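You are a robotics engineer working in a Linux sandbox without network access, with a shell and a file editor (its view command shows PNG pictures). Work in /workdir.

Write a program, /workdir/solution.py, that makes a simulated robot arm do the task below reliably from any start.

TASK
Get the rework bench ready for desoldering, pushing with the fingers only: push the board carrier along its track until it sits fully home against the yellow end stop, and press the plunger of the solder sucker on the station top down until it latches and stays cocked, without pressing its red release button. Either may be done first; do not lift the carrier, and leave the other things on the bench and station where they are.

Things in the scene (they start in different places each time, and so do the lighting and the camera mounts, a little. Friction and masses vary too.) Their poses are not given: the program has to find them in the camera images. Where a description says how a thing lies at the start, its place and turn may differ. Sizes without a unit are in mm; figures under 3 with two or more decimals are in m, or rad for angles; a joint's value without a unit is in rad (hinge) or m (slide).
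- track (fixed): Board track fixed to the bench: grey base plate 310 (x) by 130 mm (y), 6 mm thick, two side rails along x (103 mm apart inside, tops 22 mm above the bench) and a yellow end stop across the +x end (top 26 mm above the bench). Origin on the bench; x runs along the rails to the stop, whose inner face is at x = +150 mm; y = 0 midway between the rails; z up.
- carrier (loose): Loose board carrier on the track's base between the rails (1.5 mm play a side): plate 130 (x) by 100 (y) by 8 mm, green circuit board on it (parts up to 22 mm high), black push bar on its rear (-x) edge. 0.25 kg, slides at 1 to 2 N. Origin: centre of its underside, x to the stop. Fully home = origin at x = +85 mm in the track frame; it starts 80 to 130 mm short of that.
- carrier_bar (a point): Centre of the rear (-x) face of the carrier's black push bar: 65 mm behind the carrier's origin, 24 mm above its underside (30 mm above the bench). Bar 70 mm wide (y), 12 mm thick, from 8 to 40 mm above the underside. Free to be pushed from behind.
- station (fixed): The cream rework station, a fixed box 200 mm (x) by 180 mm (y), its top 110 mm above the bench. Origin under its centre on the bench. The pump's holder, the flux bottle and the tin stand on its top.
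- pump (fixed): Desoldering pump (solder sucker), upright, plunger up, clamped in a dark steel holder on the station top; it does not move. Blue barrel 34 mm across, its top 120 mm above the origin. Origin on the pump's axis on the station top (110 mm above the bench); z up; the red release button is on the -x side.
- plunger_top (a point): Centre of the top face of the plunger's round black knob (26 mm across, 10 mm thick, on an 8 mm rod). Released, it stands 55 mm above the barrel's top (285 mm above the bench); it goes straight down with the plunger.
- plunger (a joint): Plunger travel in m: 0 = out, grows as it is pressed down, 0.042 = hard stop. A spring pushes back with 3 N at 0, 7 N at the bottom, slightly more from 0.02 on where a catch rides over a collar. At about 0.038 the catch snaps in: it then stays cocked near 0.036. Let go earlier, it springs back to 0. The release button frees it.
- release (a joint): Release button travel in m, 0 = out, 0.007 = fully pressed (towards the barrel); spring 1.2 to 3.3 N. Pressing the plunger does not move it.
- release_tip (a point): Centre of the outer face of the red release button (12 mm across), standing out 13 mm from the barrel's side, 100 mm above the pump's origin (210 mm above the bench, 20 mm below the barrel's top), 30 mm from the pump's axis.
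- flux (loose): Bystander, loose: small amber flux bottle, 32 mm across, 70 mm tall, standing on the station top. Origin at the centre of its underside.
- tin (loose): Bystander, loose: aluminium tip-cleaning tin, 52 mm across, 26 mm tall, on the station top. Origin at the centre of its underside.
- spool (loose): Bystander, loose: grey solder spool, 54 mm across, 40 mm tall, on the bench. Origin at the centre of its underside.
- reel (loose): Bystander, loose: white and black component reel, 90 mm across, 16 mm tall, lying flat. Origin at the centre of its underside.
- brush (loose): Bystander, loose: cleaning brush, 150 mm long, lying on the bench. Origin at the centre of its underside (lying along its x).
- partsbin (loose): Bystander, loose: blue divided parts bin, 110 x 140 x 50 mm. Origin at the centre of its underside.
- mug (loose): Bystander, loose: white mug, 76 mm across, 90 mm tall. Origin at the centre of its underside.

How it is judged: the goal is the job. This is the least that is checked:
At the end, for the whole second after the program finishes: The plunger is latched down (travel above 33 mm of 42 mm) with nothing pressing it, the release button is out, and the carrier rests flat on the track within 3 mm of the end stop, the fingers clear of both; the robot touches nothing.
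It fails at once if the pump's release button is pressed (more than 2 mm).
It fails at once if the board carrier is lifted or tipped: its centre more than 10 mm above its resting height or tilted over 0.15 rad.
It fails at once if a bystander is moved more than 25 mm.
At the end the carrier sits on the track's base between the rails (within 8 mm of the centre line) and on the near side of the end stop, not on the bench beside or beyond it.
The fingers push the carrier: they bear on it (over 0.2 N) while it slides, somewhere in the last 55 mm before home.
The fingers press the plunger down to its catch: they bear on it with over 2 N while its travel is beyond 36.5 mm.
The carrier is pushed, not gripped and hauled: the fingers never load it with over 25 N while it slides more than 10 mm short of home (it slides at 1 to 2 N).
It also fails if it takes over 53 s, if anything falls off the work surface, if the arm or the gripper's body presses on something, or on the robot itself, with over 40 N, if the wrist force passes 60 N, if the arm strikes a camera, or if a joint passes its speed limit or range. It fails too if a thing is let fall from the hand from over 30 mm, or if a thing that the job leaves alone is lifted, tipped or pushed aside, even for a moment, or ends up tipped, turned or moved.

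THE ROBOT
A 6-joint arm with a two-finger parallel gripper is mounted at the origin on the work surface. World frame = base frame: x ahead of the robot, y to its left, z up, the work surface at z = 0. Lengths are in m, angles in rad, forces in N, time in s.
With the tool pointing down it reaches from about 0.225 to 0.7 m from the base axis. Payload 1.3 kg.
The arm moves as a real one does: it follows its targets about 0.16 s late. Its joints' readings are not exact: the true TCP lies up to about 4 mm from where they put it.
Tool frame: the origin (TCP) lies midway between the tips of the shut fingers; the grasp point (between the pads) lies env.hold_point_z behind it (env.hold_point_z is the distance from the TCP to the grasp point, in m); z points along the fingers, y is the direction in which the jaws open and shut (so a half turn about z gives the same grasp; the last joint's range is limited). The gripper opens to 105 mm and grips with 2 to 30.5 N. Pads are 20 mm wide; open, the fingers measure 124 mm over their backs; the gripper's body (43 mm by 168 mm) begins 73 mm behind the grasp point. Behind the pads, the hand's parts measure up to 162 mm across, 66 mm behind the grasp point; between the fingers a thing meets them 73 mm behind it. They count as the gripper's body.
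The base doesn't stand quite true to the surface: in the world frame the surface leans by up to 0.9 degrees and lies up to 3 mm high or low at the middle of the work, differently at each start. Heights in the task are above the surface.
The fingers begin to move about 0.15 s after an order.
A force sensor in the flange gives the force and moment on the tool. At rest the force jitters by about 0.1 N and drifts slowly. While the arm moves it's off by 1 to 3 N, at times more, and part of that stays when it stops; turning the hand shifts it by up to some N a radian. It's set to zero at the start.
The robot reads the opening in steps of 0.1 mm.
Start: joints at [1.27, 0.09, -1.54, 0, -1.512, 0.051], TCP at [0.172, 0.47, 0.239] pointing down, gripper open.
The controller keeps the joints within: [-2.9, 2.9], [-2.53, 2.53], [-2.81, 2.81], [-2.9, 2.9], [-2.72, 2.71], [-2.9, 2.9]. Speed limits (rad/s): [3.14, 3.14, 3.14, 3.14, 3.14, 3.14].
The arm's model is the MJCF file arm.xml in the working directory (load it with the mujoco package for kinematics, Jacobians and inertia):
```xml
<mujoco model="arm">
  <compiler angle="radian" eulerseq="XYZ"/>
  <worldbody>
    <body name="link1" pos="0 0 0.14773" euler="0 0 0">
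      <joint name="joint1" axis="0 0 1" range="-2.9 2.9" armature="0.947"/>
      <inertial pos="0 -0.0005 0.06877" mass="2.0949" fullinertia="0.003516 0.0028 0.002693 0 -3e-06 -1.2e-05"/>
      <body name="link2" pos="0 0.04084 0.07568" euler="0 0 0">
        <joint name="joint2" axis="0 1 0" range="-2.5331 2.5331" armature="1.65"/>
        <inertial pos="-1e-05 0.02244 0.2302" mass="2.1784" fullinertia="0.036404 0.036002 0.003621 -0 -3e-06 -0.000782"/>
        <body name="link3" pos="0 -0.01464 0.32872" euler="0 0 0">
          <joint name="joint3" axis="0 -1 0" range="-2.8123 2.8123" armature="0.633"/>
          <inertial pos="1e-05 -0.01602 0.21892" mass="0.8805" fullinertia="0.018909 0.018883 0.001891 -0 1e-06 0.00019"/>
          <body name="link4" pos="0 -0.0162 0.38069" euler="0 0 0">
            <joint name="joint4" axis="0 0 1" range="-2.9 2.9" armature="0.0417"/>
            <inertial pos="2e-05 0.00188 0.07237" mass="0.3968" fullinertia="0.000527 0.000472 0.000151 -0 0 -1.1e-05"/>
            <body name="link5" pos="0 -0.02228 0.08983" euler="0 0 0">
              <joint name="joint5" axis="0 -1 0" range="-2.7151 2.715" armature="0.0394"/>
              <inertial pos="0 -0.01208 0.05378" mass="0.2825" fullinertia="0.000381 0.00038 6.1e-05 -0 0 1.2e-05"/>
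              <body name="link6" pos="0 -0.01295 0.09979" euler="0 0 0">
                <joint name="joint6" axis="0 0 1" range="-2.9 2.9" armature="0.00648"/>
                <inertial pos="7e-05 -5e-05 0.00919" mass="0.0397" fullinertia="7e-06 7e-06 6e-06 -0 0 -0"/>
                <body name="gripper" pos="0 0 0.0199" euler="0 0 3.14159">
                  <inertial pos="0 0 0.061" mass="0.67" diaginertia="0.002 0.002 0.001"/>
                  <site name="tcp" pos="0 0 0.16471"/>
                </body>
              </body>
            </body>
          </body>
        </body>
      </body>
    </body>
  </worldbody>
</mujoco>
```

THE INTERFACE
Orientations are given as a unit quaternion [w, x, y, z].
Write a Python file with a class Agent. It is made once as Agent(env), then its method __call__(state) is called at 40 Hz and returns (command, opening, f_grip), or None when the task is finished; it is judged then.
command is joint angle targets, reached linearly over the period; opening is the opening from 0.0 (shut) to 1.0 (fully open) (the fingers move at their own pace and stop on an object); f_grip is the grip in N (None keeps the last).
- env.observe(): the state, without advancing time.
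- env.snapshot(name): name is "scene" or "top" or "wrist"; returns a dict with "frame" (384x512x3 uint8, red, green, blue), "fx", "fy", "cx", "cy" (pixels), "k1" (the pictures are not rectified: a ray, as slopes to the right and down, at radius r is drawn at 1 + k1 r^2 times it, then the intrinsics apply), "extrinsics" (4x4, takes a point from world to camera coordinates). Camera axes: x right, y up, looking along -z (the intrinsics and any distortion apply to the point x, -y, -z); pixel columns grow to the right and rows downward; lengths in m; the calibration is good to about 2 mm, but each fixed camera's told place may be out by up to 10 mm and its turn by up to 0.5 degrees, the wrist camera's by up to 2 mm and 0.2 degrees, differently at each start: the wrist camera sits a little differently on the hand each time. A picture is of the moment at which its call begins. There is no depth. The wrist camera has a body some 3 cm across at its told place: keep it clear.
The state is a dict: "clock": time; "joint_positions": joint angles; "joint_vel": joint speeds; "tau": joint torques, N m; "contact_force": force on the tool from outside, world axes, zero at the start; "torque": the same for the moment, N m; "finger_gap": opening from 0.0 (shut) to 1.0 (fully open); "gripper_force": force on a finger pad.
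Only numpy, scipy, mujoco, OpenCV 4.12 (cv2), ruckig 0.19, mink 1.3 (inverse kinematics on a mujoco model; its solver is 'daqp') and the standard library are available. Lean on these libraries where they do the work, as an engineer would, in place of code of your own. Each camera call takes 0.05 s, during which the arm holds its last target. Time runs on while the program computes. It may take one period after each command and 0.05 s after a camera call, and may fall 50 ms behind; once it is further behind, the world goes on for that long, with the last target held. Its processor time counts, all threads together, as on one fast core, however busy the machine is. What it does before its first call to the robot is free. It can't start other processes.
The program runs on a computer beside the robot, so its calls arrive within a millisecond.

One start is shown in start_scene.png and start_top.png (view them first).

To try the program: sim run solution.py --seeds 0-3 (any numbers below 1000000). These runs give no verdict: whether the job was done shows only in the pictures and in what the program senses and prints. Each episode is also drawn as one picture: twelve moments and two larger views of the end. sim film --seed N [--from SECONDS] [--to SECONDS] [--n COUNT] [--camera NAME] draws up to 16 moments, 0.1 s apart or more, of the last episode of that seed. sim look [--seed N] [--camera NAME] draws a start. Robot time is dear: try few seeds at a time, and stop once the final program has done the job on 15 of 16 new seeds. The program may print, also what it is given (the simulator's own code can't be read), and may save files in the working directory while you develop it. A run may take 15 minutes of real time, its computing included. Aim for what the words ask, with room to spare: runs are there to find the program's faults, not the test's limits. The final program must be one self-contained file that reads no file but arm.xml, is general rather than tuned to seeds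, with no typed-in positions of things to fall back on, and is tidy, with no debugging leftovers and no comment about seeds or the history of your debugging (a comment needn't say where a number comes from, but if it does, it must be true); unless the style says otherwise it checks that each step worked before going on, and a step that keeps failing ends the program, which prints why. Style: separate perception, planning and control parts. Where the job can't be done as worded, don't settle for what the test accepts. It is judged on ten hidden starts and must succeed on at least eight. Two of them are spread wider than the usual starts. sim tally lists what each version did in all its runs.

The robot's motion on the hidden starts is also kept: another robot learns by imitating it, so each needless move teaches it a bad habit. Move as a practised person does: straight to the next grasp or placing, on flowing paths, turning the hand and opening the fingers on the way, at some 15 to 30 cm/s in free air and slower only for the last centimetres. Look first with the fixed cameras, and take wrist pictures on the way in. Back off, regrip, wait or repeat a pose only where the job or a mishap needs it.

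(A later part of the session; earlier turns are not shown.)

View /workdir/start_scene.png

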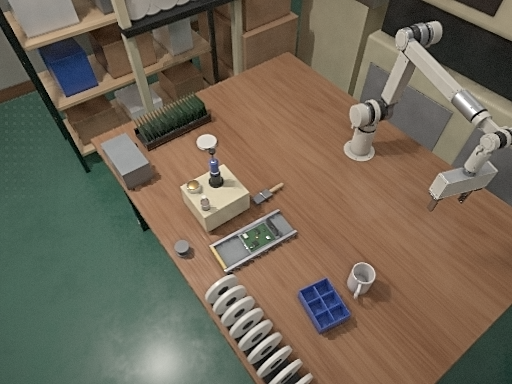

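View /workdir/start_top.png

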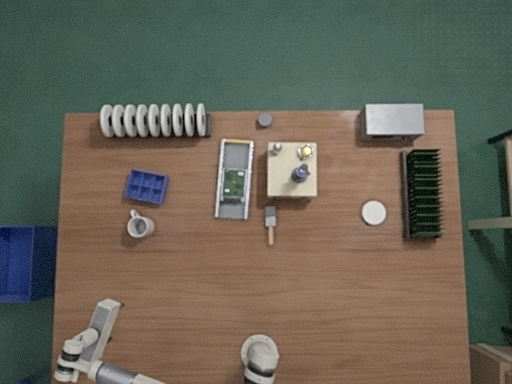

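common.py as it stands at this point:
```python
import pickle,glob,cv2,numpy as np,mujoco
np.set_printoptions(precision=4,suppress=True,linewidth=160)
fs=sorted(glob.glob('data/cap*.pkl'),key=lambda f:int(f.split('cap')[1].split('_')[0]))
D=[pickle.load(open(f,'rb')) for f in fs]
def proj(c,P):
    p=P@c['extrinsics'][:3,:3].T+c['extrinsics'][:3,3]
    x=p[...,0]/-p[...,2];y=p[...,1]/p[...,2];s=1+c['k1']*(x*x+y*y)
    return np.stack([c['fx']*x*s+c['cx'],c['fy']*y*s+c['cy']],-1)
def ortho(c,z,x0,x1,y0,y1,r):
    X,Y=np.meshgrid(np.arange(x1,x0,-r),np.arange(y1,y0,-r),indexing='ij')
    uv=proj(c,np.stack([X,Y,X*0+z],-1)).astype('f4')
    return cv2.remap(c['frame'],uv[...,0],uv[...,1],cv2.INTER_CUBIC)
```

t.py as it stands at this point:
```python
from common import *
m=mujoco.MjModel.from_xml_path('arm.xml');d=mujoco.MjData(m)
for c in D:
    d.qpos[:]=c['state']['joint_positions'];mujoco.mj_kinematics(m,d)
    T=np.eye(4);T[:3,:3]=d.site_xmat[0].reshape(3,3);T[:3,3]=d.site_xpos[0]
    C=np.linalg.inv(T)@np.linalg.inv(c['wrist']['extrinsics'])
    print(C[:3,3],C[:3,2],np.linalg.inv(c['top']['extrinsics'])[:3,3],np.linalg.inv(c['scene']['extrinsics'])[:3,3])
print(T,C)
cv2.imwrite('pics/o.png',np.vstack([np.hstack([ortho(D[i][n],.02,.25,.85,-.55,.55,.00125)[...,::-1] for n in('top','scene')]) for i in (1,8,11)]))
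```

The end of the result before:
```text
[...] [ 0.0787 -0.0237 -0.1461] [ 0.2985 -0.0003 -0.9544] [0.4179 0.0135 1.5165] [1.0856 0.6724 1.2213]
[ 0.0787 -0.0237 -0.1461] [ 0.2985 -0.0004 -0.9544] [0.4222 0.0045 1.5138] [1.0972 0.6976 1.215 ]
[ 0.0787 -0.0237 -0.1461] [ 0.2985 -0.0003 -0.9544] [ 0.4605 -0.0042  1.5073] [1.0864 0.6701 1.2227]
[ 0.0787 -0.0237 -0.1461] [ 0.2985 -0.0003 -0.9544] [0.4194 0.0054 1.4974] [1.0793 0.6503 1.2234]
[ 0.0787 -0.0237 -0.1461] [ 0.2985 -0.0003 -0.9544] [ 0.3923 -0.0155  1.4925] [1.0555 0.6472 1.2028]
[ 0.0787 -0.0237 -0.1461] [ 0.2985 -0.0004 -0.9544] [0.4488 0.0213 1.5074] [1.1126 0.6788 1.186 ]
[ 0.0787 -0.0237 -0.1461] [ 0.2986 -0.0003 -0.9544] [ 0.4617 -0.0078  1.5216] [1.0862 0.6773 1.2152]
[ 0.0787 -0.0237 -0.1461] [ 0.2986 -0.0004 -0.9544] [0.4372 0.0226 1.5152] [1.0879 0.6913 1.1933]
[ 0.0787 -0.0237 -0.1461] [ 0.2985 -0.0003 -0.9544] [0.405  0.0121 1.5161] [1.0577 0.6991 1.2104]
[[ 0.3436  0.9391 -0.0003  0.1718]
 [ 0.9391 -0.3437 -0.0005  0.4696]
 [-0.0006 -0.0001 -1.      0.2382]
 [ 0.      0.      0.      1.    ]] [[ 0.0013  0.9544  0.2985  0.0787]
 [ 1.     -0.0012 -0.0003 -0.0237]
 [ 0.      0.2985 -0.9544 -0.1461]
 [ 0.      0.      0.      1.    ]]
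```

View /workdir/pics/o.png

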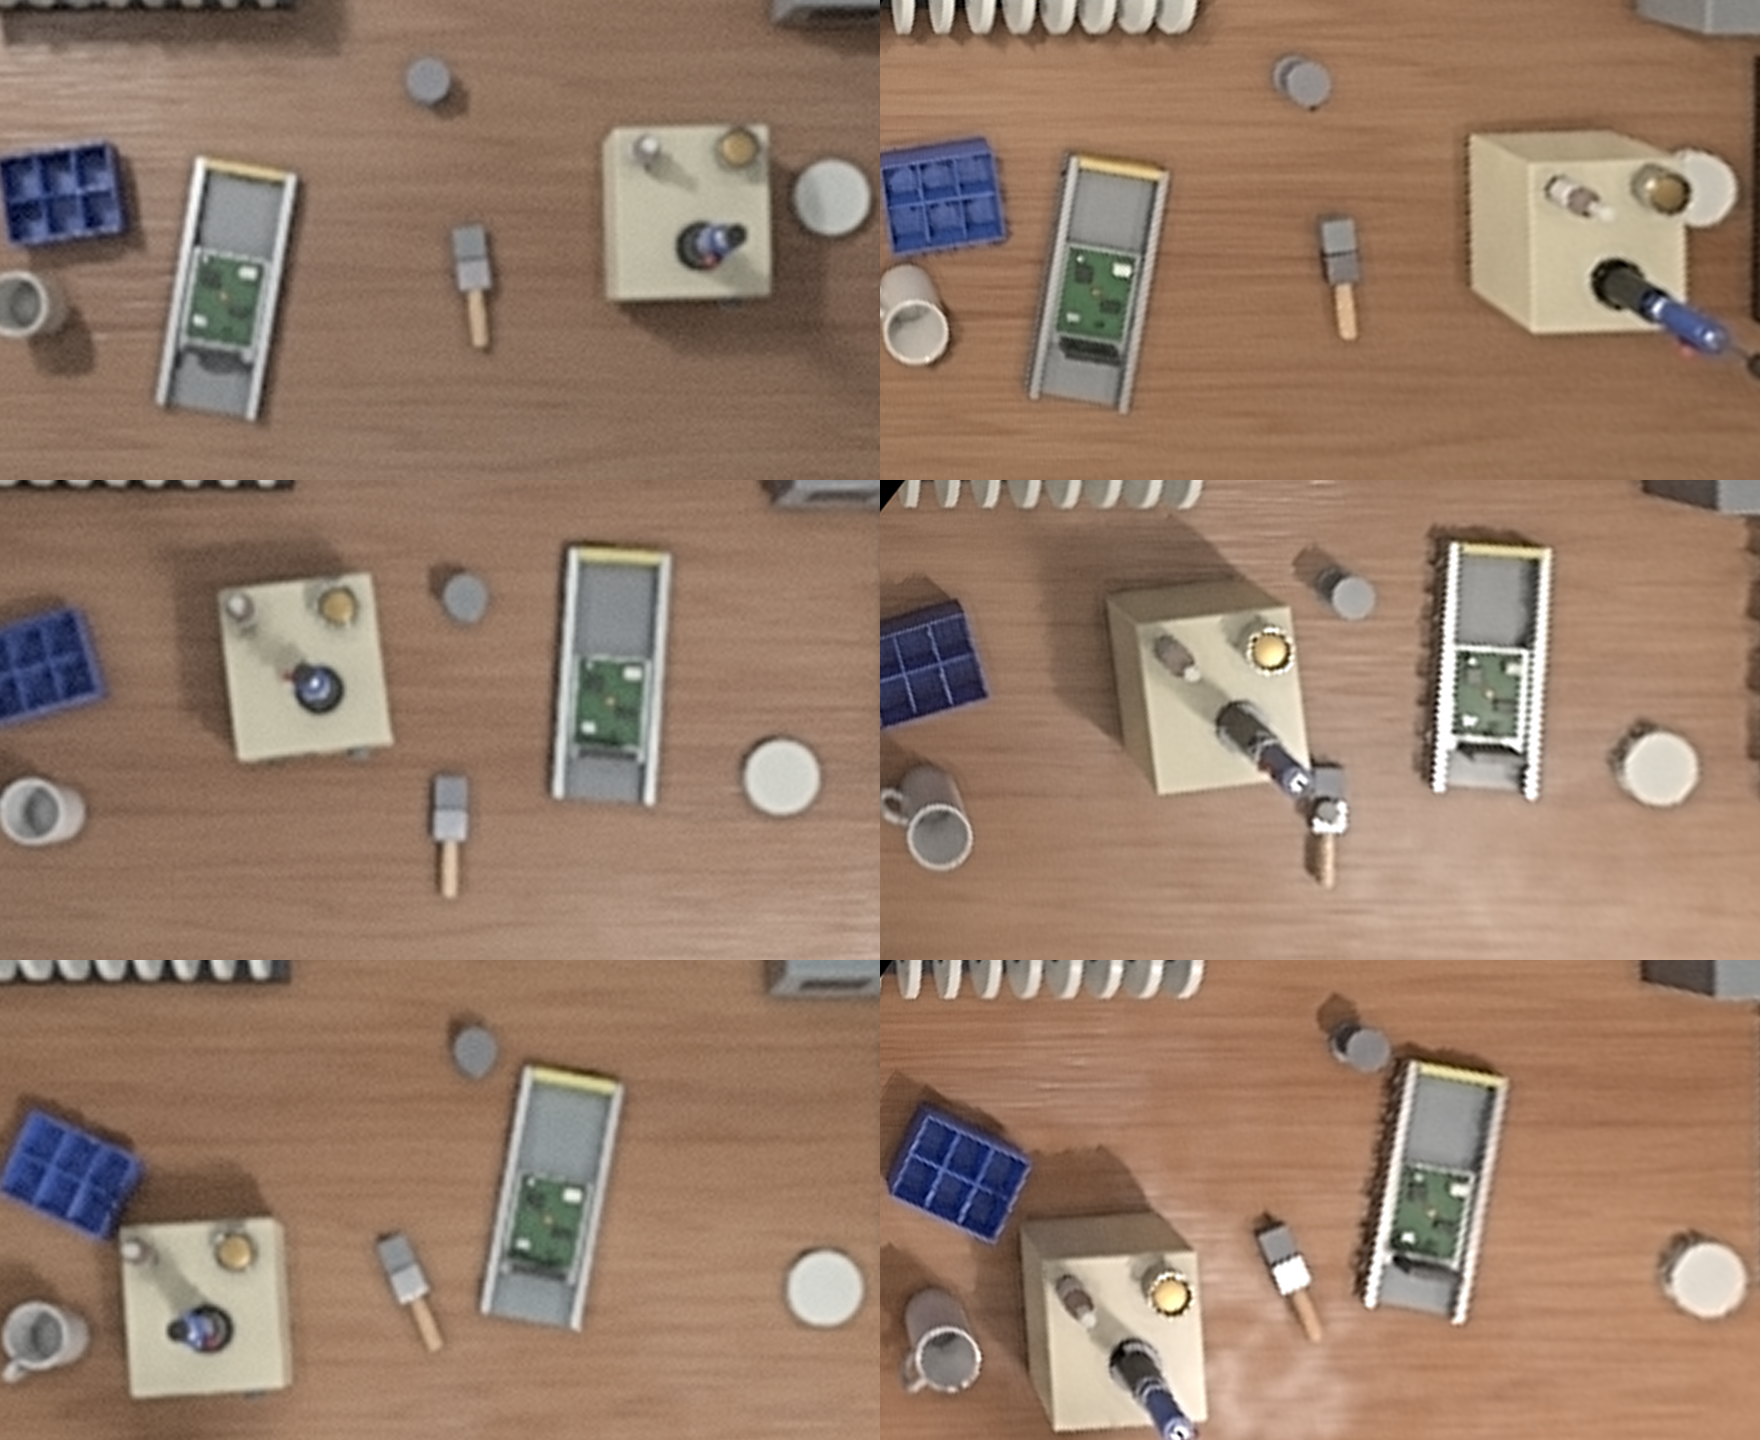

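```bash
cd /workdir; cat > t.py <<'E'
from common import *
rows=[]
for i in (0,1,6,8):
    o=cv2.GaussianBlur(ortho(D[i]['top'],.02,.25,.85,-.65,.6,.003),(0,0),1).astype('f4')+8
    r,g,b=np.moveaxis(np.log(o),-1,0)
    f=lambda a,lo,hi:np.clip((a-lo)/(hi-lo)*255,0,255).astype('u1')
    rows.append(np.hstack([f(g-r,-.4,.4),f(g-b,-.4,.8),f(g,3,5.6),f(2*g-r-b,-.2,.6)]))
    print(np.median((g-r)),np.median(g-b),np.median(g))
cv2.imwrite('pics/o.png',cv2.applyColorMap(np.vstack(rows),cv2.COLORMAP_TURBO))
o=ortho(D[1]['top'],.02,.25,.85,-.55,.55,.00125)
for n,(u,v) in dict(stop=(248,169),board=(232,275),rail=(280,230),base=(240,210),cream=(650,220),side=(610,220),tin=(738,147),handle=(478,320),wood=(400,300),holder=(688,250),barrel=(712,240),knob=(736,234),bin=(60,200),reel=(830,200)).items():
    c=o[v-1:v+2,u-1:u+2].reshape(-1,3).mean(0);l=np.log(c+8);print(n,c,round(l[1]-l[0],2),round(l[1]-l[2],2))
E
python t.py
```

View /workdir/pics/o.png

```text
-0.24177217 0.17556477 4.8121843
-0.19319153 0.15962982 4.7957907
-0.1913948 0.16462183 4.8202815
-0.20533895 0.16779327 4.8441873
stop [215.     195.8889 158.    ] -0.09 0.21
board [ 84.3333 105.8889  87.2222] 0.21 0.18
rail [209.7778 210.6667 211.6667] 0.0 -0.0
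base [153.1111 156.     157.7778] 0.02 -0.01
cream [191.2222 186.2222 165.3333] -0.03 0.11
side [178.3333 166.8889 146.1111] -0.06 0.13
tin [157.4444 133.      93.3333] -0.16 0.33
handle [193.5556 168.8889 143.    ] -0.13 0.16
wood [146.6667 118.6667 100.4444] -0.2 0.16
holder [78.1111 78.2222 75.1111] 0.0 0.04
barrel [ 83.7778  91.3333 120.4444] 0.08 -0.26
knob [64.1111 63.3333 60.3333] -0.01 0.04
bin [32.4444 44.2222 82.5556] 0.26 -0.55
reel [182.5556 184.1111 178.5556] 0.01 0.03
```

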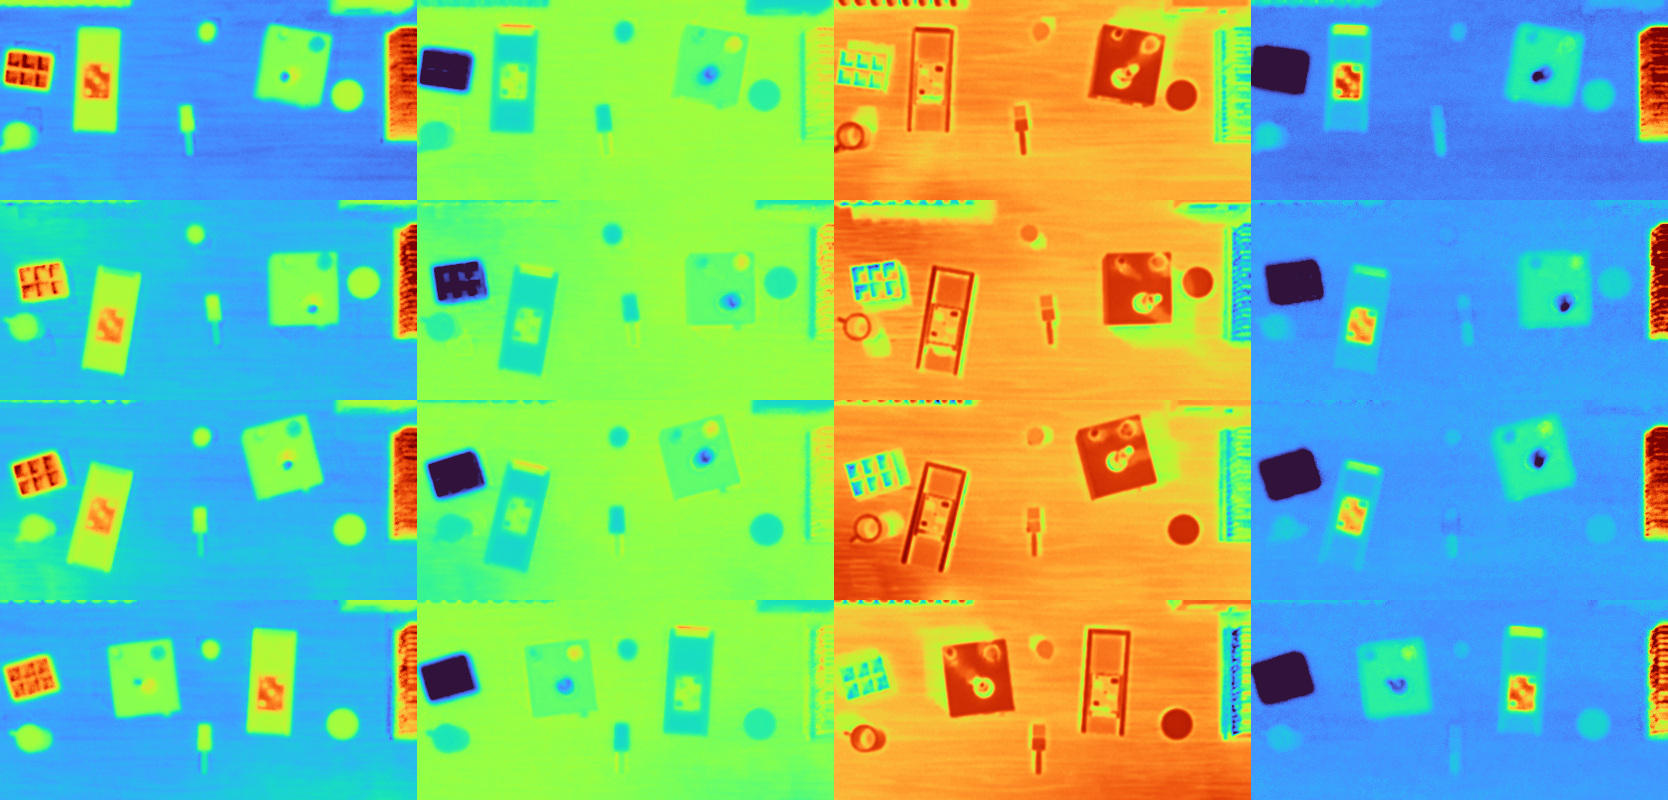

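```bash
cd /workdir; cat > p1.py <<'E'
from dataclasses import dataclass, replace
import cv2, numpy as np
cv2.setNumThreads(1)
UP=np.array([0,0,1.])
STATION_SIZE=(0.200,0.180); STATION_TOP=0.110
class TaskError(Exception): pass

def rot_z(a):
    c, s = np.cos(a), np.sin(a)
    return np.array([[c, -s, 0.0], [s, c, 0.0], [0.0, 0.0, 1.0]])

class Picture:
    """A camera picture as log-colour channels, with its projection."""
    LIGHT, NOT_RED, NOT_BLUE, GREEN = range(4)
    def __init__(self, shot):
        self.shot = shot
        self.rotation, self.shift = shot["extrinsics"][:3, :3], shot["extrinsics"][:3, 3]
        self.eye = -self.rotation.T @ self.shift
        smooth = cv2.GaussianBlur(shot["frame"].astype(np.float32), (0, 0), 0.8)
        mix = np.array([[0.1, 0.1, 0.1], [-1, 1, 0], [0, 1, -1], [-1, 2, -1]], np.float32)
        self.channels = cv2.transform(cv2.log(smooth + 8.0), mix)
    def project(self, points):
        p = points @ self.rotation.T + self.shift
        slopes = p[..., :2] / p[..., 2:] * [-1.0, 1.0]
        slopes = slopes * (1.0 + self.shot["k1"] * np.sum(slopes ** 2, -1, keepdims=True))
        return slopes * [self.shot["fx"], self.shot["fy"]] + [self.shot["cx"], self.shot["cy"]]
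    def sample(self, pixels):
        return cv2.remap(self.channels, pixels.astype(np.float32), None, cv2.INTER_LINEAR, borderMode=cv2.BORDER_REPLICATE)

CELL=0.005
def grid(xs,ys,z):
    return np.stack(np.broadcast_arrays(xs[:,None],ys[None,:],z),-1)

WOOD=(0,0,0); 
def track_look(x,y):
    look=np.zeros(x.shape+(3,),np.float32)
    look[(abs(x)<.157)&(abs(y)<.065)]=(0.05,0.21,-0.17)
    look[(abs(x)<.157)&(abs(y)<.065)&(abs(y)>.0515)]=(0.16,0.21,-0.17)
    look[(abs(x+.02)<.05)&(abs(y)<.04)]=(-0.05,0.38,0.0)
    look[(abs(x-.155)<.007)&(abs(y)<.055)]=(0.14,0.12,0.08)
    return look
def station_look(x,y):
    look=np.zeros(x.shape+(3,),np.float32)
    look[(abs(x)<.1)&(abs(y)<.09)]=(0.13,0.17,-0.05)
    return look
def match(pic,z,look,radius,yaws,cell,centre,span):
    xs,ys=[c+np.arange(-s-radius,s+radius,cell) for c,s in zip(centre,span)]
    g=grid(xs,ys,z)
    plan=np.ascontiguousarray(pic.sample(pic.project(g))[...,:3])
    n=int(radius/cell); t=np.arange(-n,n+1)*cell
    tg=grid(t,t,0.)
    best=(-1,)
    for a in yaws:
        l=tg@rot_z(a)
        sc=cv2.matchTemplate(plan,cv2.GaussianBlur(look(l[...,0],l[...,1]),(3,3),0),cv2.TM_CCOEFF_NORMED)
        _,v,_,(j,i)=cv2.minMaxLoc(sc)
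        if v>best[0]: best=(v,g[i+n,j+n],a)
    return best
def find(pic,z,look,radius,turn):
    s,p,a=match(pic,z,look,radius,np.radians(np.arange(-turn,turn,8)),.01,(.5,0),(.25,.55))
    return match(pic,z,look,radius,a+np.radians(np.arange(-6,7,1.5)),.004,p[:2],(.02,.02))
def find_pump(pic,c,a):
    cand=(grid(np.arange(-.09,.09,.003),np.arange(-.08,.08,.003),0.)@rot_z(a).T+c).reshape(-1,3)
    ang=np.linspace(0,2*np.pi,12,endpoint=False);ring=np.stack([np.cos(ang),np.sin(ang),0*ang],-1)
    def mean(r,z,ch): return pic.sample(pic.project(cand[:,None]+ring*r+UP*z))[...,ch].mean(1)
    s=mean(.042,0,0)-mean(.024,.005,0)-mean(.007,.175,0)-mean(.012,.1,2)
    return cand[s.argmax()],s.max()-np.median(s)
E
cat > t.py <<'E'
from common import *
from p1 import *
import time
ims=[]
for d in D:
    t=time.process_time()
    p=Picture(d['top'])
    tr=find(p,.02,track_look,.19,180);st=find(p,.11,station_look,.15,90);pu=find_pump(p,st[1],st[2])
    print(tr,st,pu,np.hypot(*pu[0][:2]),time.process_time()-t,(pu[0]-st[1])@rot_z(st[2]))
    im=cv2.resize(d['top']['frame'][...,::-1],None,fx=2,fy=2,interpolation=cv2.INTER_CUBIC)
    pl=lambda P:cv2.polylines(im,[np.round(p.project(P)*2+.5).astype('i4')],True,(0,0,255))
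    B=np.array([[1,1,0],[1,-1,0],[-1,-1,0],[-1,1,0.]])
    pl(B*[.155,.065,0]@rot_z(tr[2]).T+tr[1]);pl(B*[.1,.09,0]@rot_z(st[2]).T+st[1]);pl(B*.013+pu[0]+UP*.175)
    ims.append(im[200:520,240:820])
cv2.imwrite('pics/o.png',np.vstack([np.hstack(ims[i:i+3]) for i in range(0,12,3)]))
E
python t.py
```

View /workdir/pics/o.png

```text
(0.5492698550224304, array([ 0.608, -0.328,  0.02 ]), np.float64(1.2915436464758039)) (0.7539262175559998, array([ 0.638, -0.258,  0.11 ]), np.float64(-0.17453292519943295)) (array([ 0.6043, -0.2419,  0.11  ]), np.float32(0.56107605)) 0.6509027002945815 0.40440965900000003 [-0.036  0.01   0.   ]
(0.5910577178001404, array([0.492, 0.266, 0.02 ]), np.float64(-0.15707963267948966)) (0.7626885771751404, array([ 0.574, -0.286,  0.11 ]), np.float64(0.05235987755982989)) (array([ 0.5298, -0.3023,  0.11  ]), np.float32(0.63098276)) 0.6099910610421464 0.4436107680000001 [-0.045 -0.014  0.   ]
(0.8464339971542358, array([ 0.528, -0.196,  0.02 ]), np.float64(0.12217304763960307)) (0.7868733406066895, array([0.522, 0.084, 0.11 ]), np.float64(-0.4799655442984406)) (array([0.5174, 0.1011, 0.11  ]), np.float32(0.7090533)) 0.5271389734450612 0.4091509529999997 [-0.012  0.013  0.   ]
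(0.9005537033081055, array([ 0.602, -0.098,  0.02 ]), np.float64(-0.2356194490192345)) (0.5562353134155273, array([0.534, 0.292, 0.11 ]), np.float64(0.05235987755982989)) (array([0.5064, 0.3036, 0.11  ]), np.float32(0.647441)) 0.5903822900368534 0.34748586299999973 [-0.027  0.013  0.   ]
(0.880337655544281, array([ 0.598, -0.132,  0.02 ]), np.float64(-0.1832595714594046)) (0.8501144647598267, array([0.568, 0.164, 0.11 ]), np.float64(0.10471975511965978)) (array([0.5415, 0.1864, 0.11  ]), np.float32(0.65365946)) 0.5726866317341937 0.43387344299999997 [-0.024  0.025  0.   ]
(0.8749279379844666, array([ 0.506, -0.158,  0.02 ]), np.float64(-0.06981317007977318)) (0.7908557653427124, array([0.682, 0.102, 0.11 ]), np.float64(-0.4276056667386108)) (array([0.6385, 0.0933, 0.11  ]), np.float32(0.5707817)) 0.6452361220442147 0.4122130850000003 [-0.036 -0.026  0.   ]
(0.48790380358695984, array([ 0.692, -0.222,  0.02 ]), np.float64(0.74176493209759)) (0.8068099021911621, array([ 0.666, -0.228,  0.11 ]), np.float64(0.27052603405912107)) (array([ 0.6513, -0.231 ,  0.11  ]), np.float32(0.6751507)) 0.691046450706223 0.3771708870000001 [-0.015  0.001  0.   ]
(0.5629851818084717, array([0.548, 0.242, 0.02 ]), np.float64(0.15707963267948966)) (0.8075093030929565, array([ 0.552, -0.228,  0.11 ]), np.float64(-0.5061454830783556)) (array([ 0.5175, -0.2283,  0.11  ]), np.float32(0.68360937)) 0.5656487821179632 0.39676865699999997 [-0.03  -0.017  0.   ]
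(0.8865936398506165, array([ 0.598, -0.216,  0.02 ]), np.float64(-0.06981317007977318)) (0.8479958772659302, array([0.604, 0.162, 0.11 ]), np.float64(0.13089969389957473)) (array([0.5791, 0.1446, 0.11  ]), np.float32(0.69689363)) 0.5968387188709573 0.3883839499999997 [-0.027 -0.014  0.   ]
(0.9016408324241638, array([ 0.528, -0.156,  0.02 ]), np.float64(0.15707963267948966)) (0.8021026253700256, array([0.596, 0.238, 0.11 ]), np.float64(-0.03490658503988659)) (array([0.5818, 0.2605, 0.11  ]), np.float32(0.55222857)) 0.6374401144903151 0.4177411359999992 [-0.015  0.022  0.   ]
(0.6636467576026917, array([0.508, 0.246, 0.02 ]), np.float64(-2.9408797896104453)) (0.7716220021247864, array([ 0.512, -0.292,  0.11 ]), np.float64(-0.3752457891787809)) (array([ 0.4823, -0.2857,  0.11  ]), np.float32(0.527403)) 0.5605085225374025 0.31568307999999945 [-0.03  -0.005  0.   ]
(0.8949823975563049, array([ 0.544, -0.138,  0.02 ]), np.float64(-0.1832595714594046)) (0.523780882358551, array([0.4  , 0.268, 0.11 ]), np.float64(-1.5707963267948966)) (array([0.389, 0.271, 0.11 ]), np.float32(0.6970515)) 0.4740907086201973 0.3389862309999998 [-0.003 -0.011  0.   ]
```

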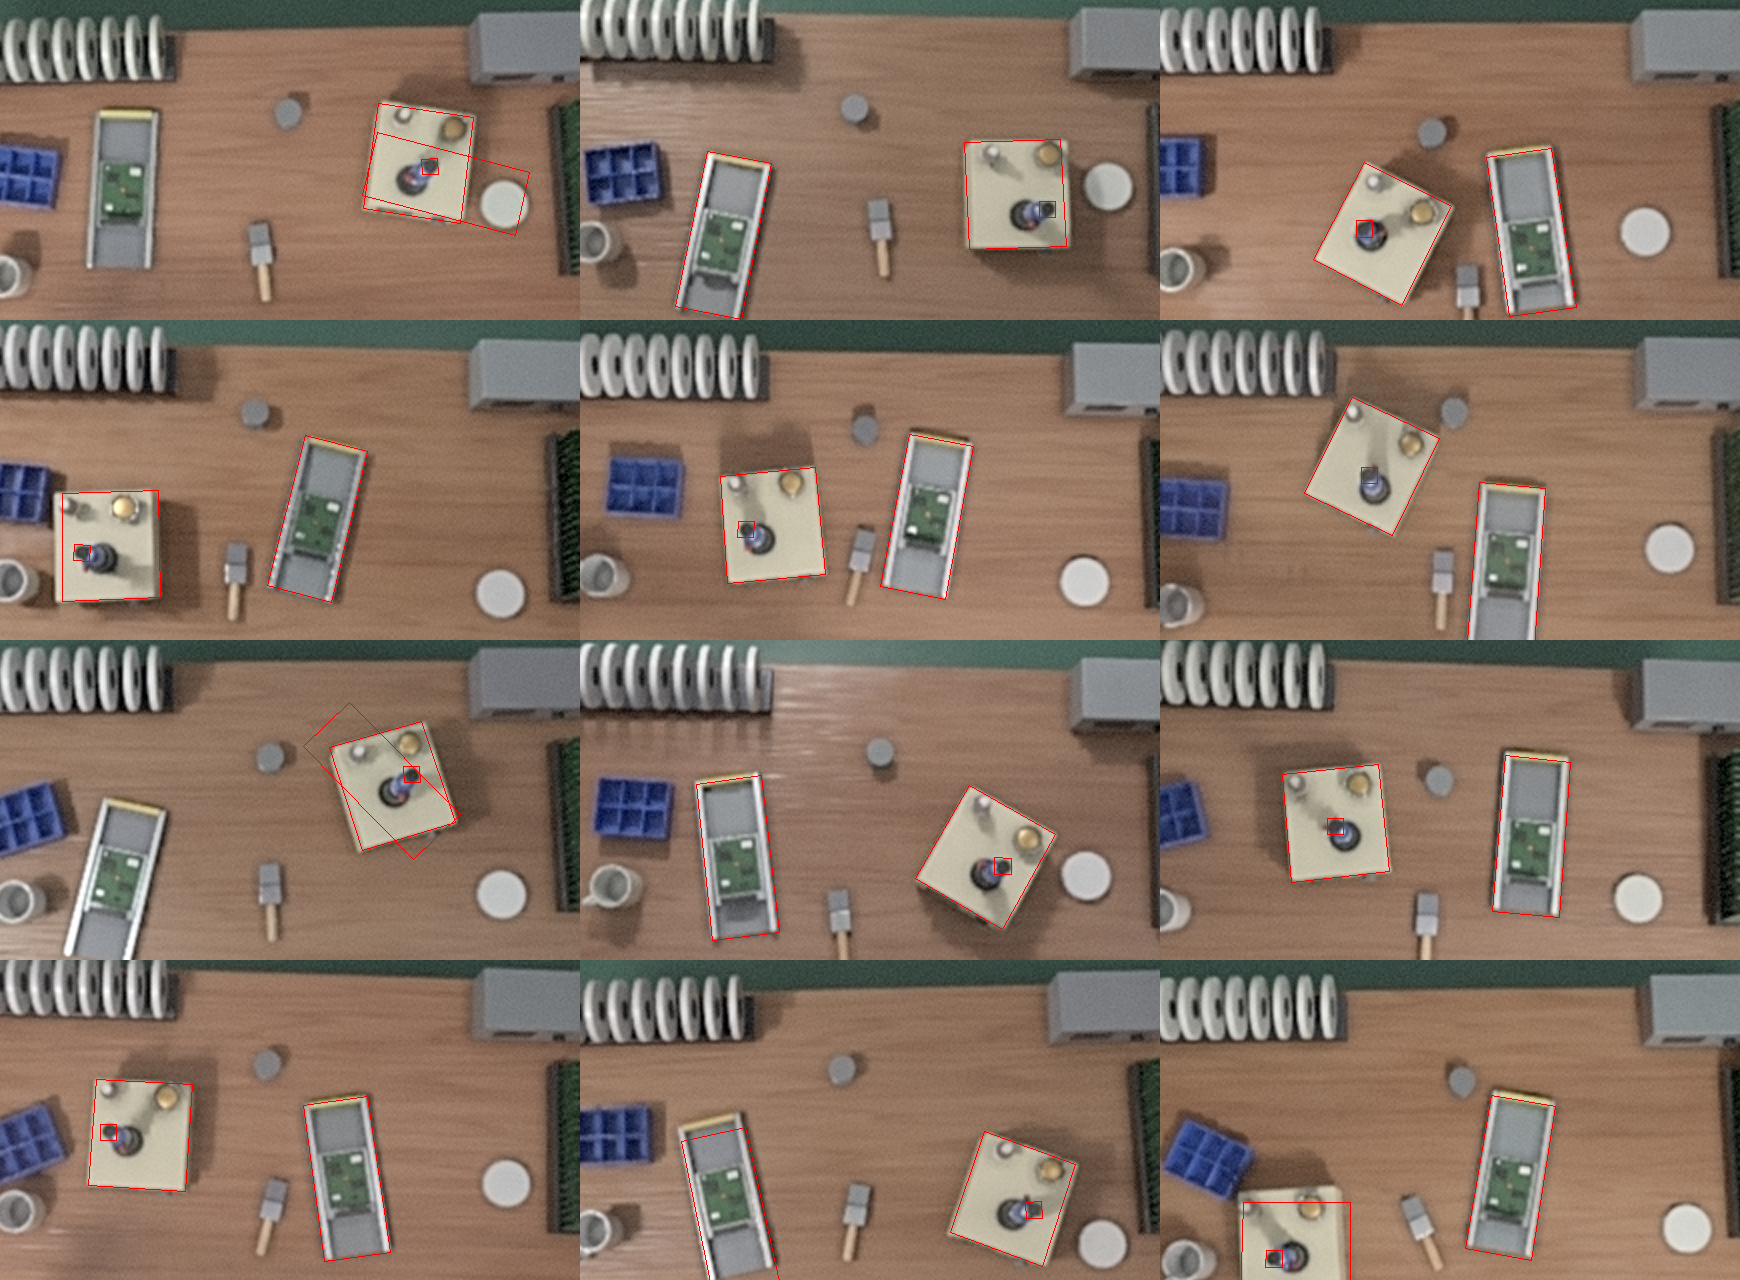

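```bash
cd /workdir; cat >> p1.py <<'E'

def plan_view(pic,z):
    g=grid(np.arange(0.1,0.9,CELL),np.arange(-.65,.65,CELL),z)
    v=pic.sample(pic.project(g))
    return g, v-np.median(v[::3,::3],axis=(0,1))
def find_track(pic):
    g,v=plan_view(pic,.016)
    green=np.clip(v[...,3],0,.35)
    box=lambda a,s:cv2.blur(a,(round(s/CELL)|1,)*2)
    blob=box(green,.075)-box(green,.16)
    l=grid(np.arange(-.17,.175,.01),np.arange(-.0775,.08,.0105),0.).reshape(-1,3)
    l=l[~((abs(l[:,0]+.02)<.09)&(abs(l[:,1])<.05))]
    look=track_look(l[:,0],l[:,1]); look-=look.mean(0); look/=np.linalg.norm(look)
    best=(-1,)
    for _ in range(3):
        i,j=np.unravel_index(blob.argmax(),blob.shape); cv2.circle(blob,(int(j),int(i)),20,-1,-1)
        seed=g[i,j]
        poses=[(a,s) for a in np.radians(np.arange(-180,180,3)) for s in np.arange(-.055,.02,.01)]
        R=np.array([rot_z(a) for a,s in poses]); S=np.array([[s,0,0] for a,s in poses])
        P=(l[None]-S[:,None])@R.transpose(0,2,1)+seed
        c=pic.sample(pic.project(P))[...,:3]; c=c-c.mean(1,keepdims=True)
        sc=np.einsum('ijk,jk->i',c,look)/np.linalg.norm(c,axis=(1,2))
        k=sc.argmax()
        print('   ',seed,sc[k])
        if sc[k]>best[0]: best=(sc[k],seed-R[k]@S[k],poses[k][0],poses[k][1])
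    return best
def find_station(pic):
    g,v=plan_view(pic,.11)
    cream=np.clip(v[...,3]/.14,0,1)*np.clip(v[...,0]/.06,0,1)*np.clip(v[...,1]/.1,0,1)
    cream=cream.astype('f4')
    t=np.arange(-30,31)*CELL; tg=grid(t,t,0.); best=(-1,)
    for a in np.radians(np.arange(-90,90,5)):
        l=abs(tg@rot_z(a)); out=np.maximum(l[...,0]-.1,l[...,1]-.09)
        T=((out<0)*1.-((out>=0)&(out<.015))).astype('f4')
        _,s,_,(j,i)=cv2.minMaxLoc(cv2.matchTemplate(cream,T,cv2.TM_CCORR))
        s/=(out<0).sum()
        if s>best[0]: best=(s,g[i+30,j+30],a)
    return best
E
sed -i 's/tr=find(p,.02,track_look,.19,180);st=find(p,.11,station_look,.15,90)/tr=find_track(p);st=find_station(p)/' t.py; python t.py
```

View /workdir/pics/o.png

```text
    [0.6   0.31  0.016] 0.86895424
    [ 0.47  -0.605  0.016] 0.16462886
    [ 0.735 -0.6    0.016] 0.17344771
(np.float32(0.86895424), array([0.605 , 0.3097, 0.016 ]), np.float64(-0.05235987755982989), np.float64(-0.0049999999999999906)) (np.float64(0.7410815718109364), array([ 0.64, -0.26,  0.11]), np.float64(-0.17453292519943295)) (array([ 0.6063, -0.2439,  0.11  ]), np.float32(0.5540875)) 0.6535036811019095 0.49846323300000006 [-0.036  0.01   0.   ]
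    [0.465 0.27  0.016] 0.8422688
    [ 0.745 -0.65   0.016] 0.14369434
    [ 0.475 -0.635  0.016] 0.1436823
(np.float32(0.8422688), array([0.4897, 0.2661, 0.016 ]), np.float64(-0.15707963267948966), np.float64(-0.024999999999999994)) (np.float64(0.6085122907269257), array([ 0.575, -0.285,  0.11 ]), np.float64(0.08726646259971647)) (array([ 0.5314, -0.3029,  0.11  ]), np.float32(0.6359479)) 0.6116423058653148 0.4282668810000001 [-0.045 -0.014  0.   ]
    [ 0.485 -0.2    0.016] 0.8926158
    [ 0.745 -0.62   0.016] 0.1894775
    [ 0.485 -0.62   0.016] 0.17644477
(np.float32(0.8926158), array([ 0.5298, -0.1953,  0.016 ]), np.float64(0.10471975511965978), np.float64(-0.045)) (np.float64(0.7326823029773281), array([0.52, 0.08, 0.11]), np.float64(-0.5235987755982988)) (array([0.5165, 0.104 , 0.11  ]), np.float32(0.7197003)) 0.5268668910915433 0.4062715419999998 [-0.015  0.019  0.   ]
    [ 0.58  -0.095  0.016] 0.868966
    [ 0.755 -0.65   0.016] 0.14268412
    [ 0.495 -0.62   0.016] 0.18652412
(np.float32(0.868966), array([ 0.5947, -0.0981,  0.016 ]), np.float64(-0.20943951023931956), np.float64(-0.014999999999999993)) (np.float64(0.5501611988880335), array([0.535, 0.305, 0.11 ]), np.float64(0.08726646259971647)) (array([0.6148, 0.3913, 0.11  ]), np.float32(0.70651984)) 0.7287389568834384 0.4417414960000001 [0.087 0.079 0.   ]
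    [ 0.585 -0.13   0.016] 0.8735519
    [ 0.47  -0.62   0.016] 0.14950424
    [ 0.73  -0.625  0.016] 0.17576441
(np.float32(0.8735519), array([ 0.5998, -0.1323,  0.016 ]), np.float64(-0.15707963267948966), np.float64(-0.014999999999999993)) (np.float64(0.6926974760501605), array([0.565, 0.165, 0.11 ]), np.float64(0.08726646259971647)) (array([0.5422, 0.1851, 0.11  ]), np.float32(0.6619861)) 0.5728847984197885 0.41843374599999983 [-0.021  0.022  0.   ]
    [ 0.745 -0.65   0.016] 0.19200858
    [ 0.5   -0.16   0.016] 0.8679339
    [ 0.58  -0.65   0.016] 0.33302832
(np.float32(0.8679339), array([ 0.505 , -0.1605,  0.016 ]), np.float64(-0.10471975511965978), np.float64(-0.0049999999999999906)) (np.float64(0.5225093680293875), array([0.68, 0.1 , 0.11]), np.float64(-0.4363323129985824)) (array([0.6377, 0.0944, 0.11  ]), np.float32(0.57700765)) 0.6445979422737881 0.4239428289999996 [-0.036 -0.023  0.   ]
    [0.495 0.3   0.016] 0.794117
    [ 0.735 -0.62   0.016] 0.18041342
    [ 0.48  -0.62   0.016] 0.18809815
(np.float32(0.794117), array([0.4999, 0.299 , 0.016 ]), np.float64(-0.20943951023931956), np.float64(-0.0049999999999999906)) (np.float64(0.6416461211289903), array([ 0.665, -0.23 ,  0.11 ]), np.float64(0.2617993877991494)) (array([ 0.6495, -0.23  ,  0.11  ]), np.float32(0.68353695)) 0.6890046518975207 0.3981718479999996 [-0.015  0.004  0.   ]
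    [0.525 0.24  0.016] 0.88897324
    [ 0.75  -0.65   0.016] 0.12467031
    [ 0.485 -0.63   0.016] 0.15576129
(np.float32(0.88897324), array([0.5497, 0.2439, 0.016 ]), np.float64(0.15707963267948966), np.float64(-0.024999999999999994)) (np.float64(0.7373420126824184), array([ 0.55, -0.23,  0.11]), np.float64(-0.5235987755982988)) (array([ 0.517 , -0.2271,  0.11  ]), np.float32(0.67149186)) 0.5647073270956253 0.42552782899999997 [-0.03  -0.014  0.   ]
    [ 0.56  -0.21   0.016] 0.8303914
    [ 0.74  -0.65   0.016] 0.16292901
    [ 0.485 -0.64   0.016] 0.14089221
(np.float32(0.8303914), array([ 0.6048, -0.2147,  0.016 ]), np.float64(-0.10471975511965978), np.float64(-0.045)) (np.float64(0.6917151954751475), array([0.605, 0.16 , 0.11 ]), np.float64(0.08726646259971647)) (array([0.5793, 0.1437, 0.11  ]), np.float32(0.6989217)) 0.5968791834456099 0.4473051690000007 [-0.027 -0.014  0.   ]
    [ 0.52  -0.155  0.016] 0.8526692
    [ 0.475 -0.62   0.016] 0.17312697
    [ 0.735 -0.62   0.016] 0.17250948
(np.float32(0.8526692), array([ 0.5249, -0.1542,  0.016 ]), np.float64(0.15707963267948966), np.float64(-0.0049999999999999906)) (np.float64(0.7257268986380986), array([0.595, 0.24 , 0.11 ]), np.float64(-0.08726646259971647)) (array([0.5817, 0.2602, 0.11  ]), np.float32(0.5535474)) 0.6372694351504454 0.4396438070000004 [-0.015  0.019  0.   ]
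    [0.535 0.255 0.016] 0.8679552
    [ 0.755 -0.62   0.016] 0.17567256
    [ 0.495 -0.62   0.016] 0.18056706
(np.float32(0.8679552), array([0.5301, 0.254 , 0.016 ]), np.float64(0.20943951023931956), np.float64(0.005000000000000011)) (np.float64(0.6194080614861641), array([ 0.51 , -0.295,  0.11 ]), np.float64(-0.3490658503988659)) (array([ 0.4839, -0.2876,  0.11  ]), np.float32(0.52485216)) 0.562975666028756 0.4097597010000005 [-0.027 -0.002  0.   ]
    [ 0.51  -0.135  0.016] 0.84720963
    [ 0.735 -0.65   0.016] 0.15986878
    [ 0.475 -0.625  0.016] 0.2003496
(np.float32(0.84720963), array([ 0.5446, -0.1405,  0.016 ]), np.float64(-0.15707963267948966), np.float64(-0.034999999999999996)) (np.float64(0.5633340341857868), array([0.415, 0.275, 0.11 ]), np.float64(0.08726646259971647)) (array([0.3913, 0.2709, 0.11  ]), np.float32(0.69265985)) 0.47590357234927777 0.388285733 [-0.024 -0.002  0.   ]
```

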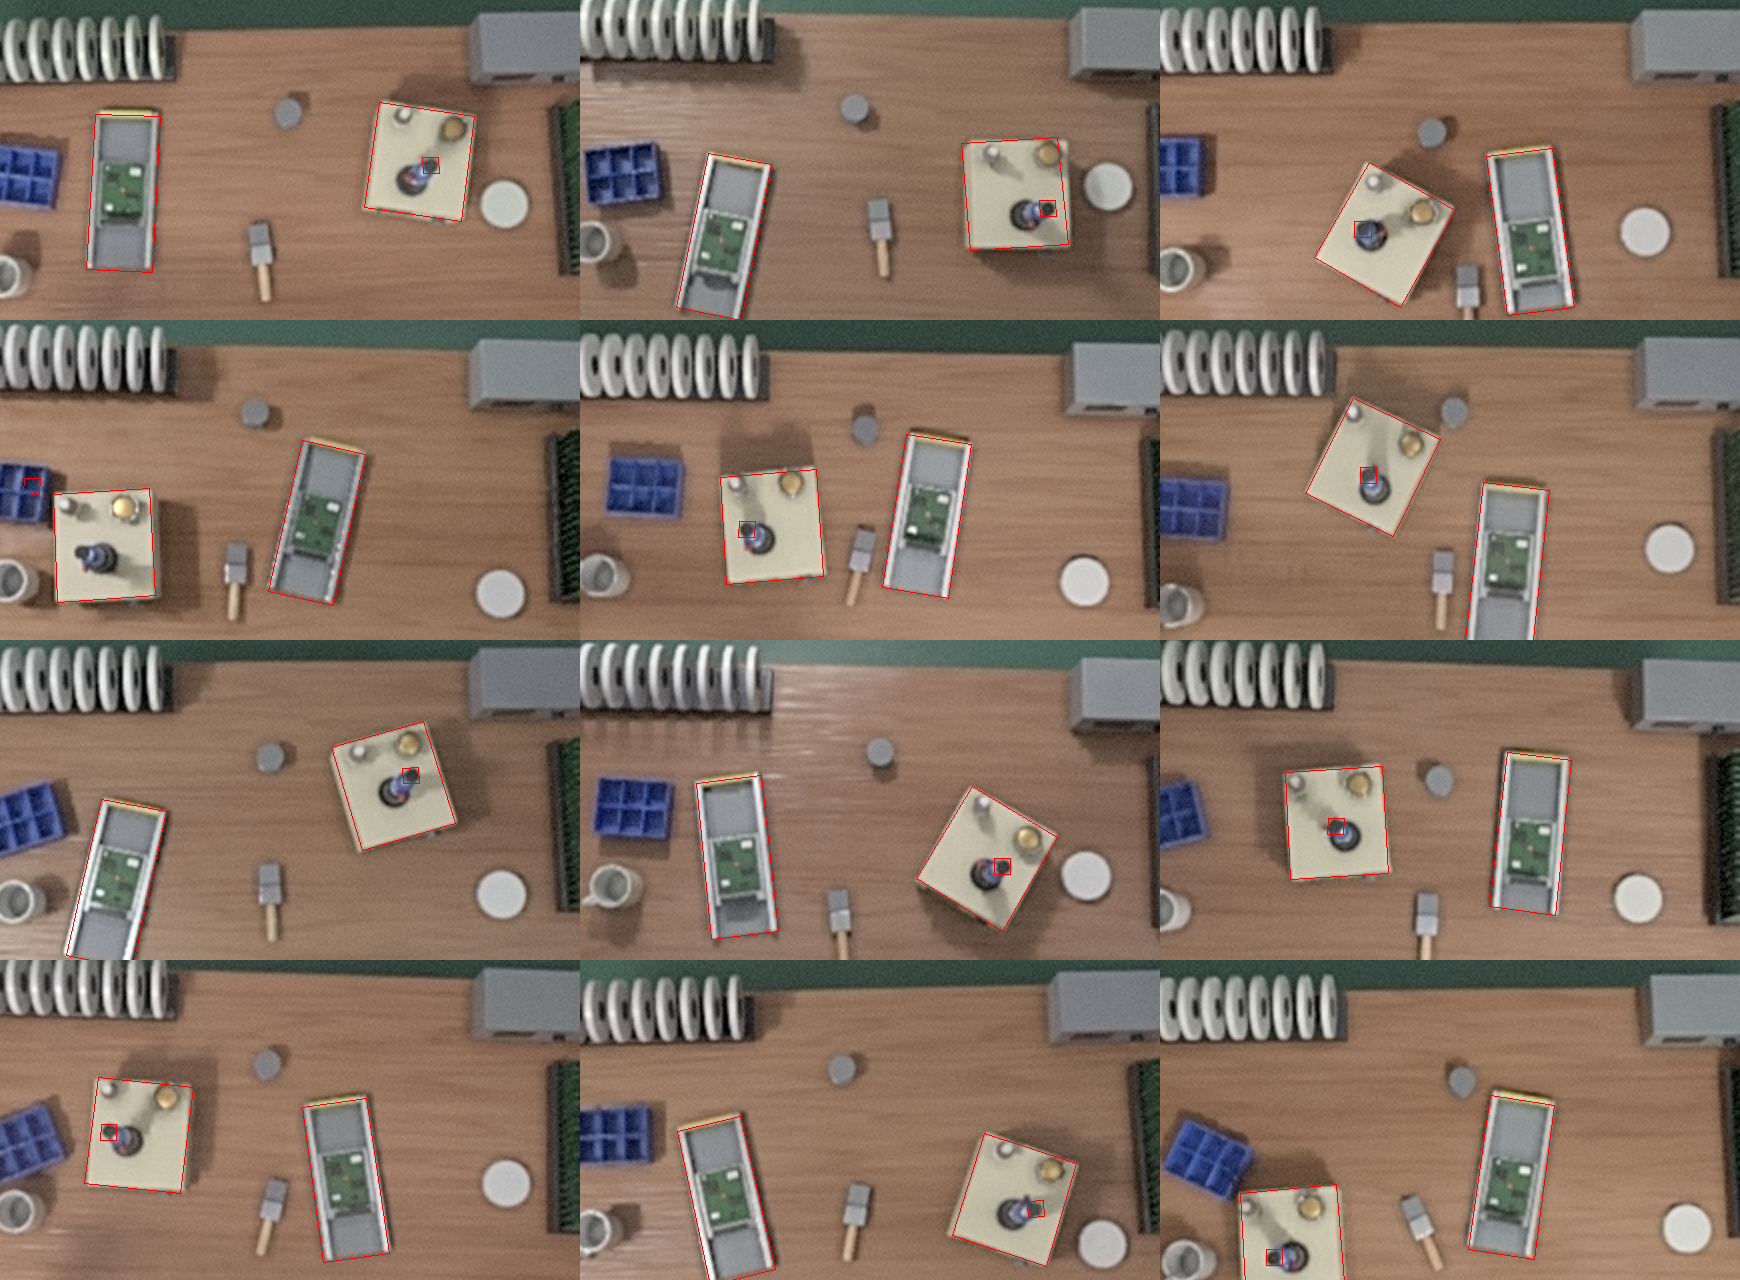

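```bash
cd /workdir; sed -i 's/np.arange(-.09,.09,.003),np.arange(-.08,.08,.003)/np.arange(-.069,.07,.003),np.arange(-.06,.061,.003)/; /print(.   .,seed/d' p1.py
cat p1.py > ex.py; cat >> ex.py <<'E'
import mujoco, mink, pickle, time
class Agent:
    def __init__(s,env):
        s.env=env; s.m=mujoco.MjModel.from_xml_path('arm.xml'); s.c=mink.Configuration(s.m); s.fk=mink.Configuration(s.m)
        s.t=mink.FrameTask('tcp','site',1,.3); s.log=[]; s.shots=[]; s.g=s.run(); s.tag=''
    def __call__(s,st):
        s.st=st
        p=next(s.g,None)
        if p is None:
            pickle.dump((s.log,s.shots,s.info),open('data/ex_%d.pkl'%(s.info[0][1][1]*1000),'wb')); return None
        s.p=p
        s.t.set_target(mink.SE3.from_rotation_and_translation(mink.SO3.from_matrix(rot_z(p[3])@np.diag([1,-1,-1.])),p[:3]))
        for _ in range(2): s.c.integrate_inplace(mink.solve_ik(s.c,[s.t],1,'daqp',1e-6),1)
        s.fk.update(st['joint_positions'])
        s.log.append((s.tag,st['clock'],p.copy(),s.fk.data.site_xpos[0].copy(),st['contact_force'],st['finger_gap'],st['torque']))
        return s.c.q.copy(),0.,20.
    def snap(s): s.shots.append((s.tag,s.env.snapshot('wrist'),s.st)); return s.shots[-1][1]
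    def go(s,q,T,snaps=()):
        a=s.p.copy();n=int(T*40)
        for i in range(1,n+1):
            u=i/n; yield a+(q-a)*(10*u**3-15*u**4+6*u**5)
            if i in [int(f*n) for f in snaps]: s.snap()
    def feel(s,d,v,L,F):
        f0=s.st['contact_force'];a=s.p.copy()
        for i in range(int(L/v*40)):
            yield a+np.r_[d,0]*v*i/40
            if (f0-s.st['contact_force'])@d>F: break
    def run(s):
        top=s.env.snapshot('top');p=Picture(top); tr=find_track(p);st=find_station(p);pu=find_pump(p,st[1],st[2])[0]
        s.info=(tr,st,pu,top)
        s.c.update(s.st['joint_positions']); R=s.c.data.site_xmat[0].reshape(3,3)
        s.p=np.r_[s.c.data.site_xpos[0],np.arctan2(R[1,0],R[0,0])]
        d=rot_z(tr[2])[:,0]; b=tr[1]+d*(tr[3]-.065-.035)
        s.tag='toT'; yield from s.go(np.r_[b[:2],.16,tr[2]],1.8,(.5,.65,.8,1))
        s.tag='down'; yield from s.go(np.r_[b[:2],.03,tr[2]],1,(.4,.55,.7,1))
        s.tag='w'; yield from s.go(s.p,.4)
        s.tag='push'; yield from s.go(s.p+np.r_[d,0]*(.085-tr[3]+.005),1.8,(.6,))
        s.tag='home'; yield from s.feel(d,.015,.05,7)
        s.tag='w'; yield from s.go(s.p,.4,(1,))
        s.tag='back'; yield from s.go(s.p-np.r_[d,0]*.02,.5)
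        s.tag='up'; yield from s.go(np.r_[s.p[:2],.35,s.p[3]],1.8,(.35,.45,.55,.65))
        y=np.arctan2(pu[1],pu[0])
        s.tag='toP'; yield from s.go(np.r_[pu[:2],.335,y],2.4,(.55,.62,.7,.8,1))
        s.tag='w'; yield from s.go(s.p,.4)
        w=Picture(s.snap())
        cand=(grid(np.arange(-.025,.025,.001),np.arange(-.025,.025,.001),0.)+pu+UP*.173).reshape(-1,3)
        ang=np.linspace(0,2*np.pi,24,endpoint=False);ring=np.stack([np.cos(ang),np.sin(ang),0*ang],-1)
        mean=lambda r:w.sample(w.project(cand[:,None]+ring*r))[...,0].mean(1)
        k=cand[(mean(.017)-mean(.011)).argmax()]; print(pu,k); s.info+=(k,)
        s.tag='near'; yield from s.go(np.r_[k[:2],.30,y],.8,(.6,))
        s.tag='press'; yield from s.feel(-UP,.02,.07,14)
        s.tag='w'; yield from s.go(s.p,.3)
        s.tag='rel'; yield from s.go(np.r_[k[:2],.335,y],1.2,(.5,.65,.8,1))
E
sim run ex.py --seeds 1; ls data pics
```

```text
seed 1: ran (21.16 s, 0.13 s of it while the program computed)
  peaks (forces smoothed over 0.04 s; joint_speed as a share of its limit): {'wrist_N': 17.84, 'joint_speed': 0.35}
  printed:
    [ 0.60367628 -0.24141003  0.11      ] [ 0.61367628 -0.25841003  0.283     ]
seed 1 drawn, picture: /workdir/pics/film_13_1.png
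1 run
data:
cap0_21283.pkl
cap10_33749.pkl
cap11_34193.pkl
cap1_22432.pkl
cap2_22570.pkl
cap3_23136.pkl
cap4_26458.pkl
cap5_28428.pkl
cap6_28489.pkl
cap7_28999.pkl
cap8_31647.pkl
cap9_33739.pkl
ex_309.pkl

pics:
film_13_1.png
look_1.png
look_2.png
m_scene.png
m_top.png
o.png
```

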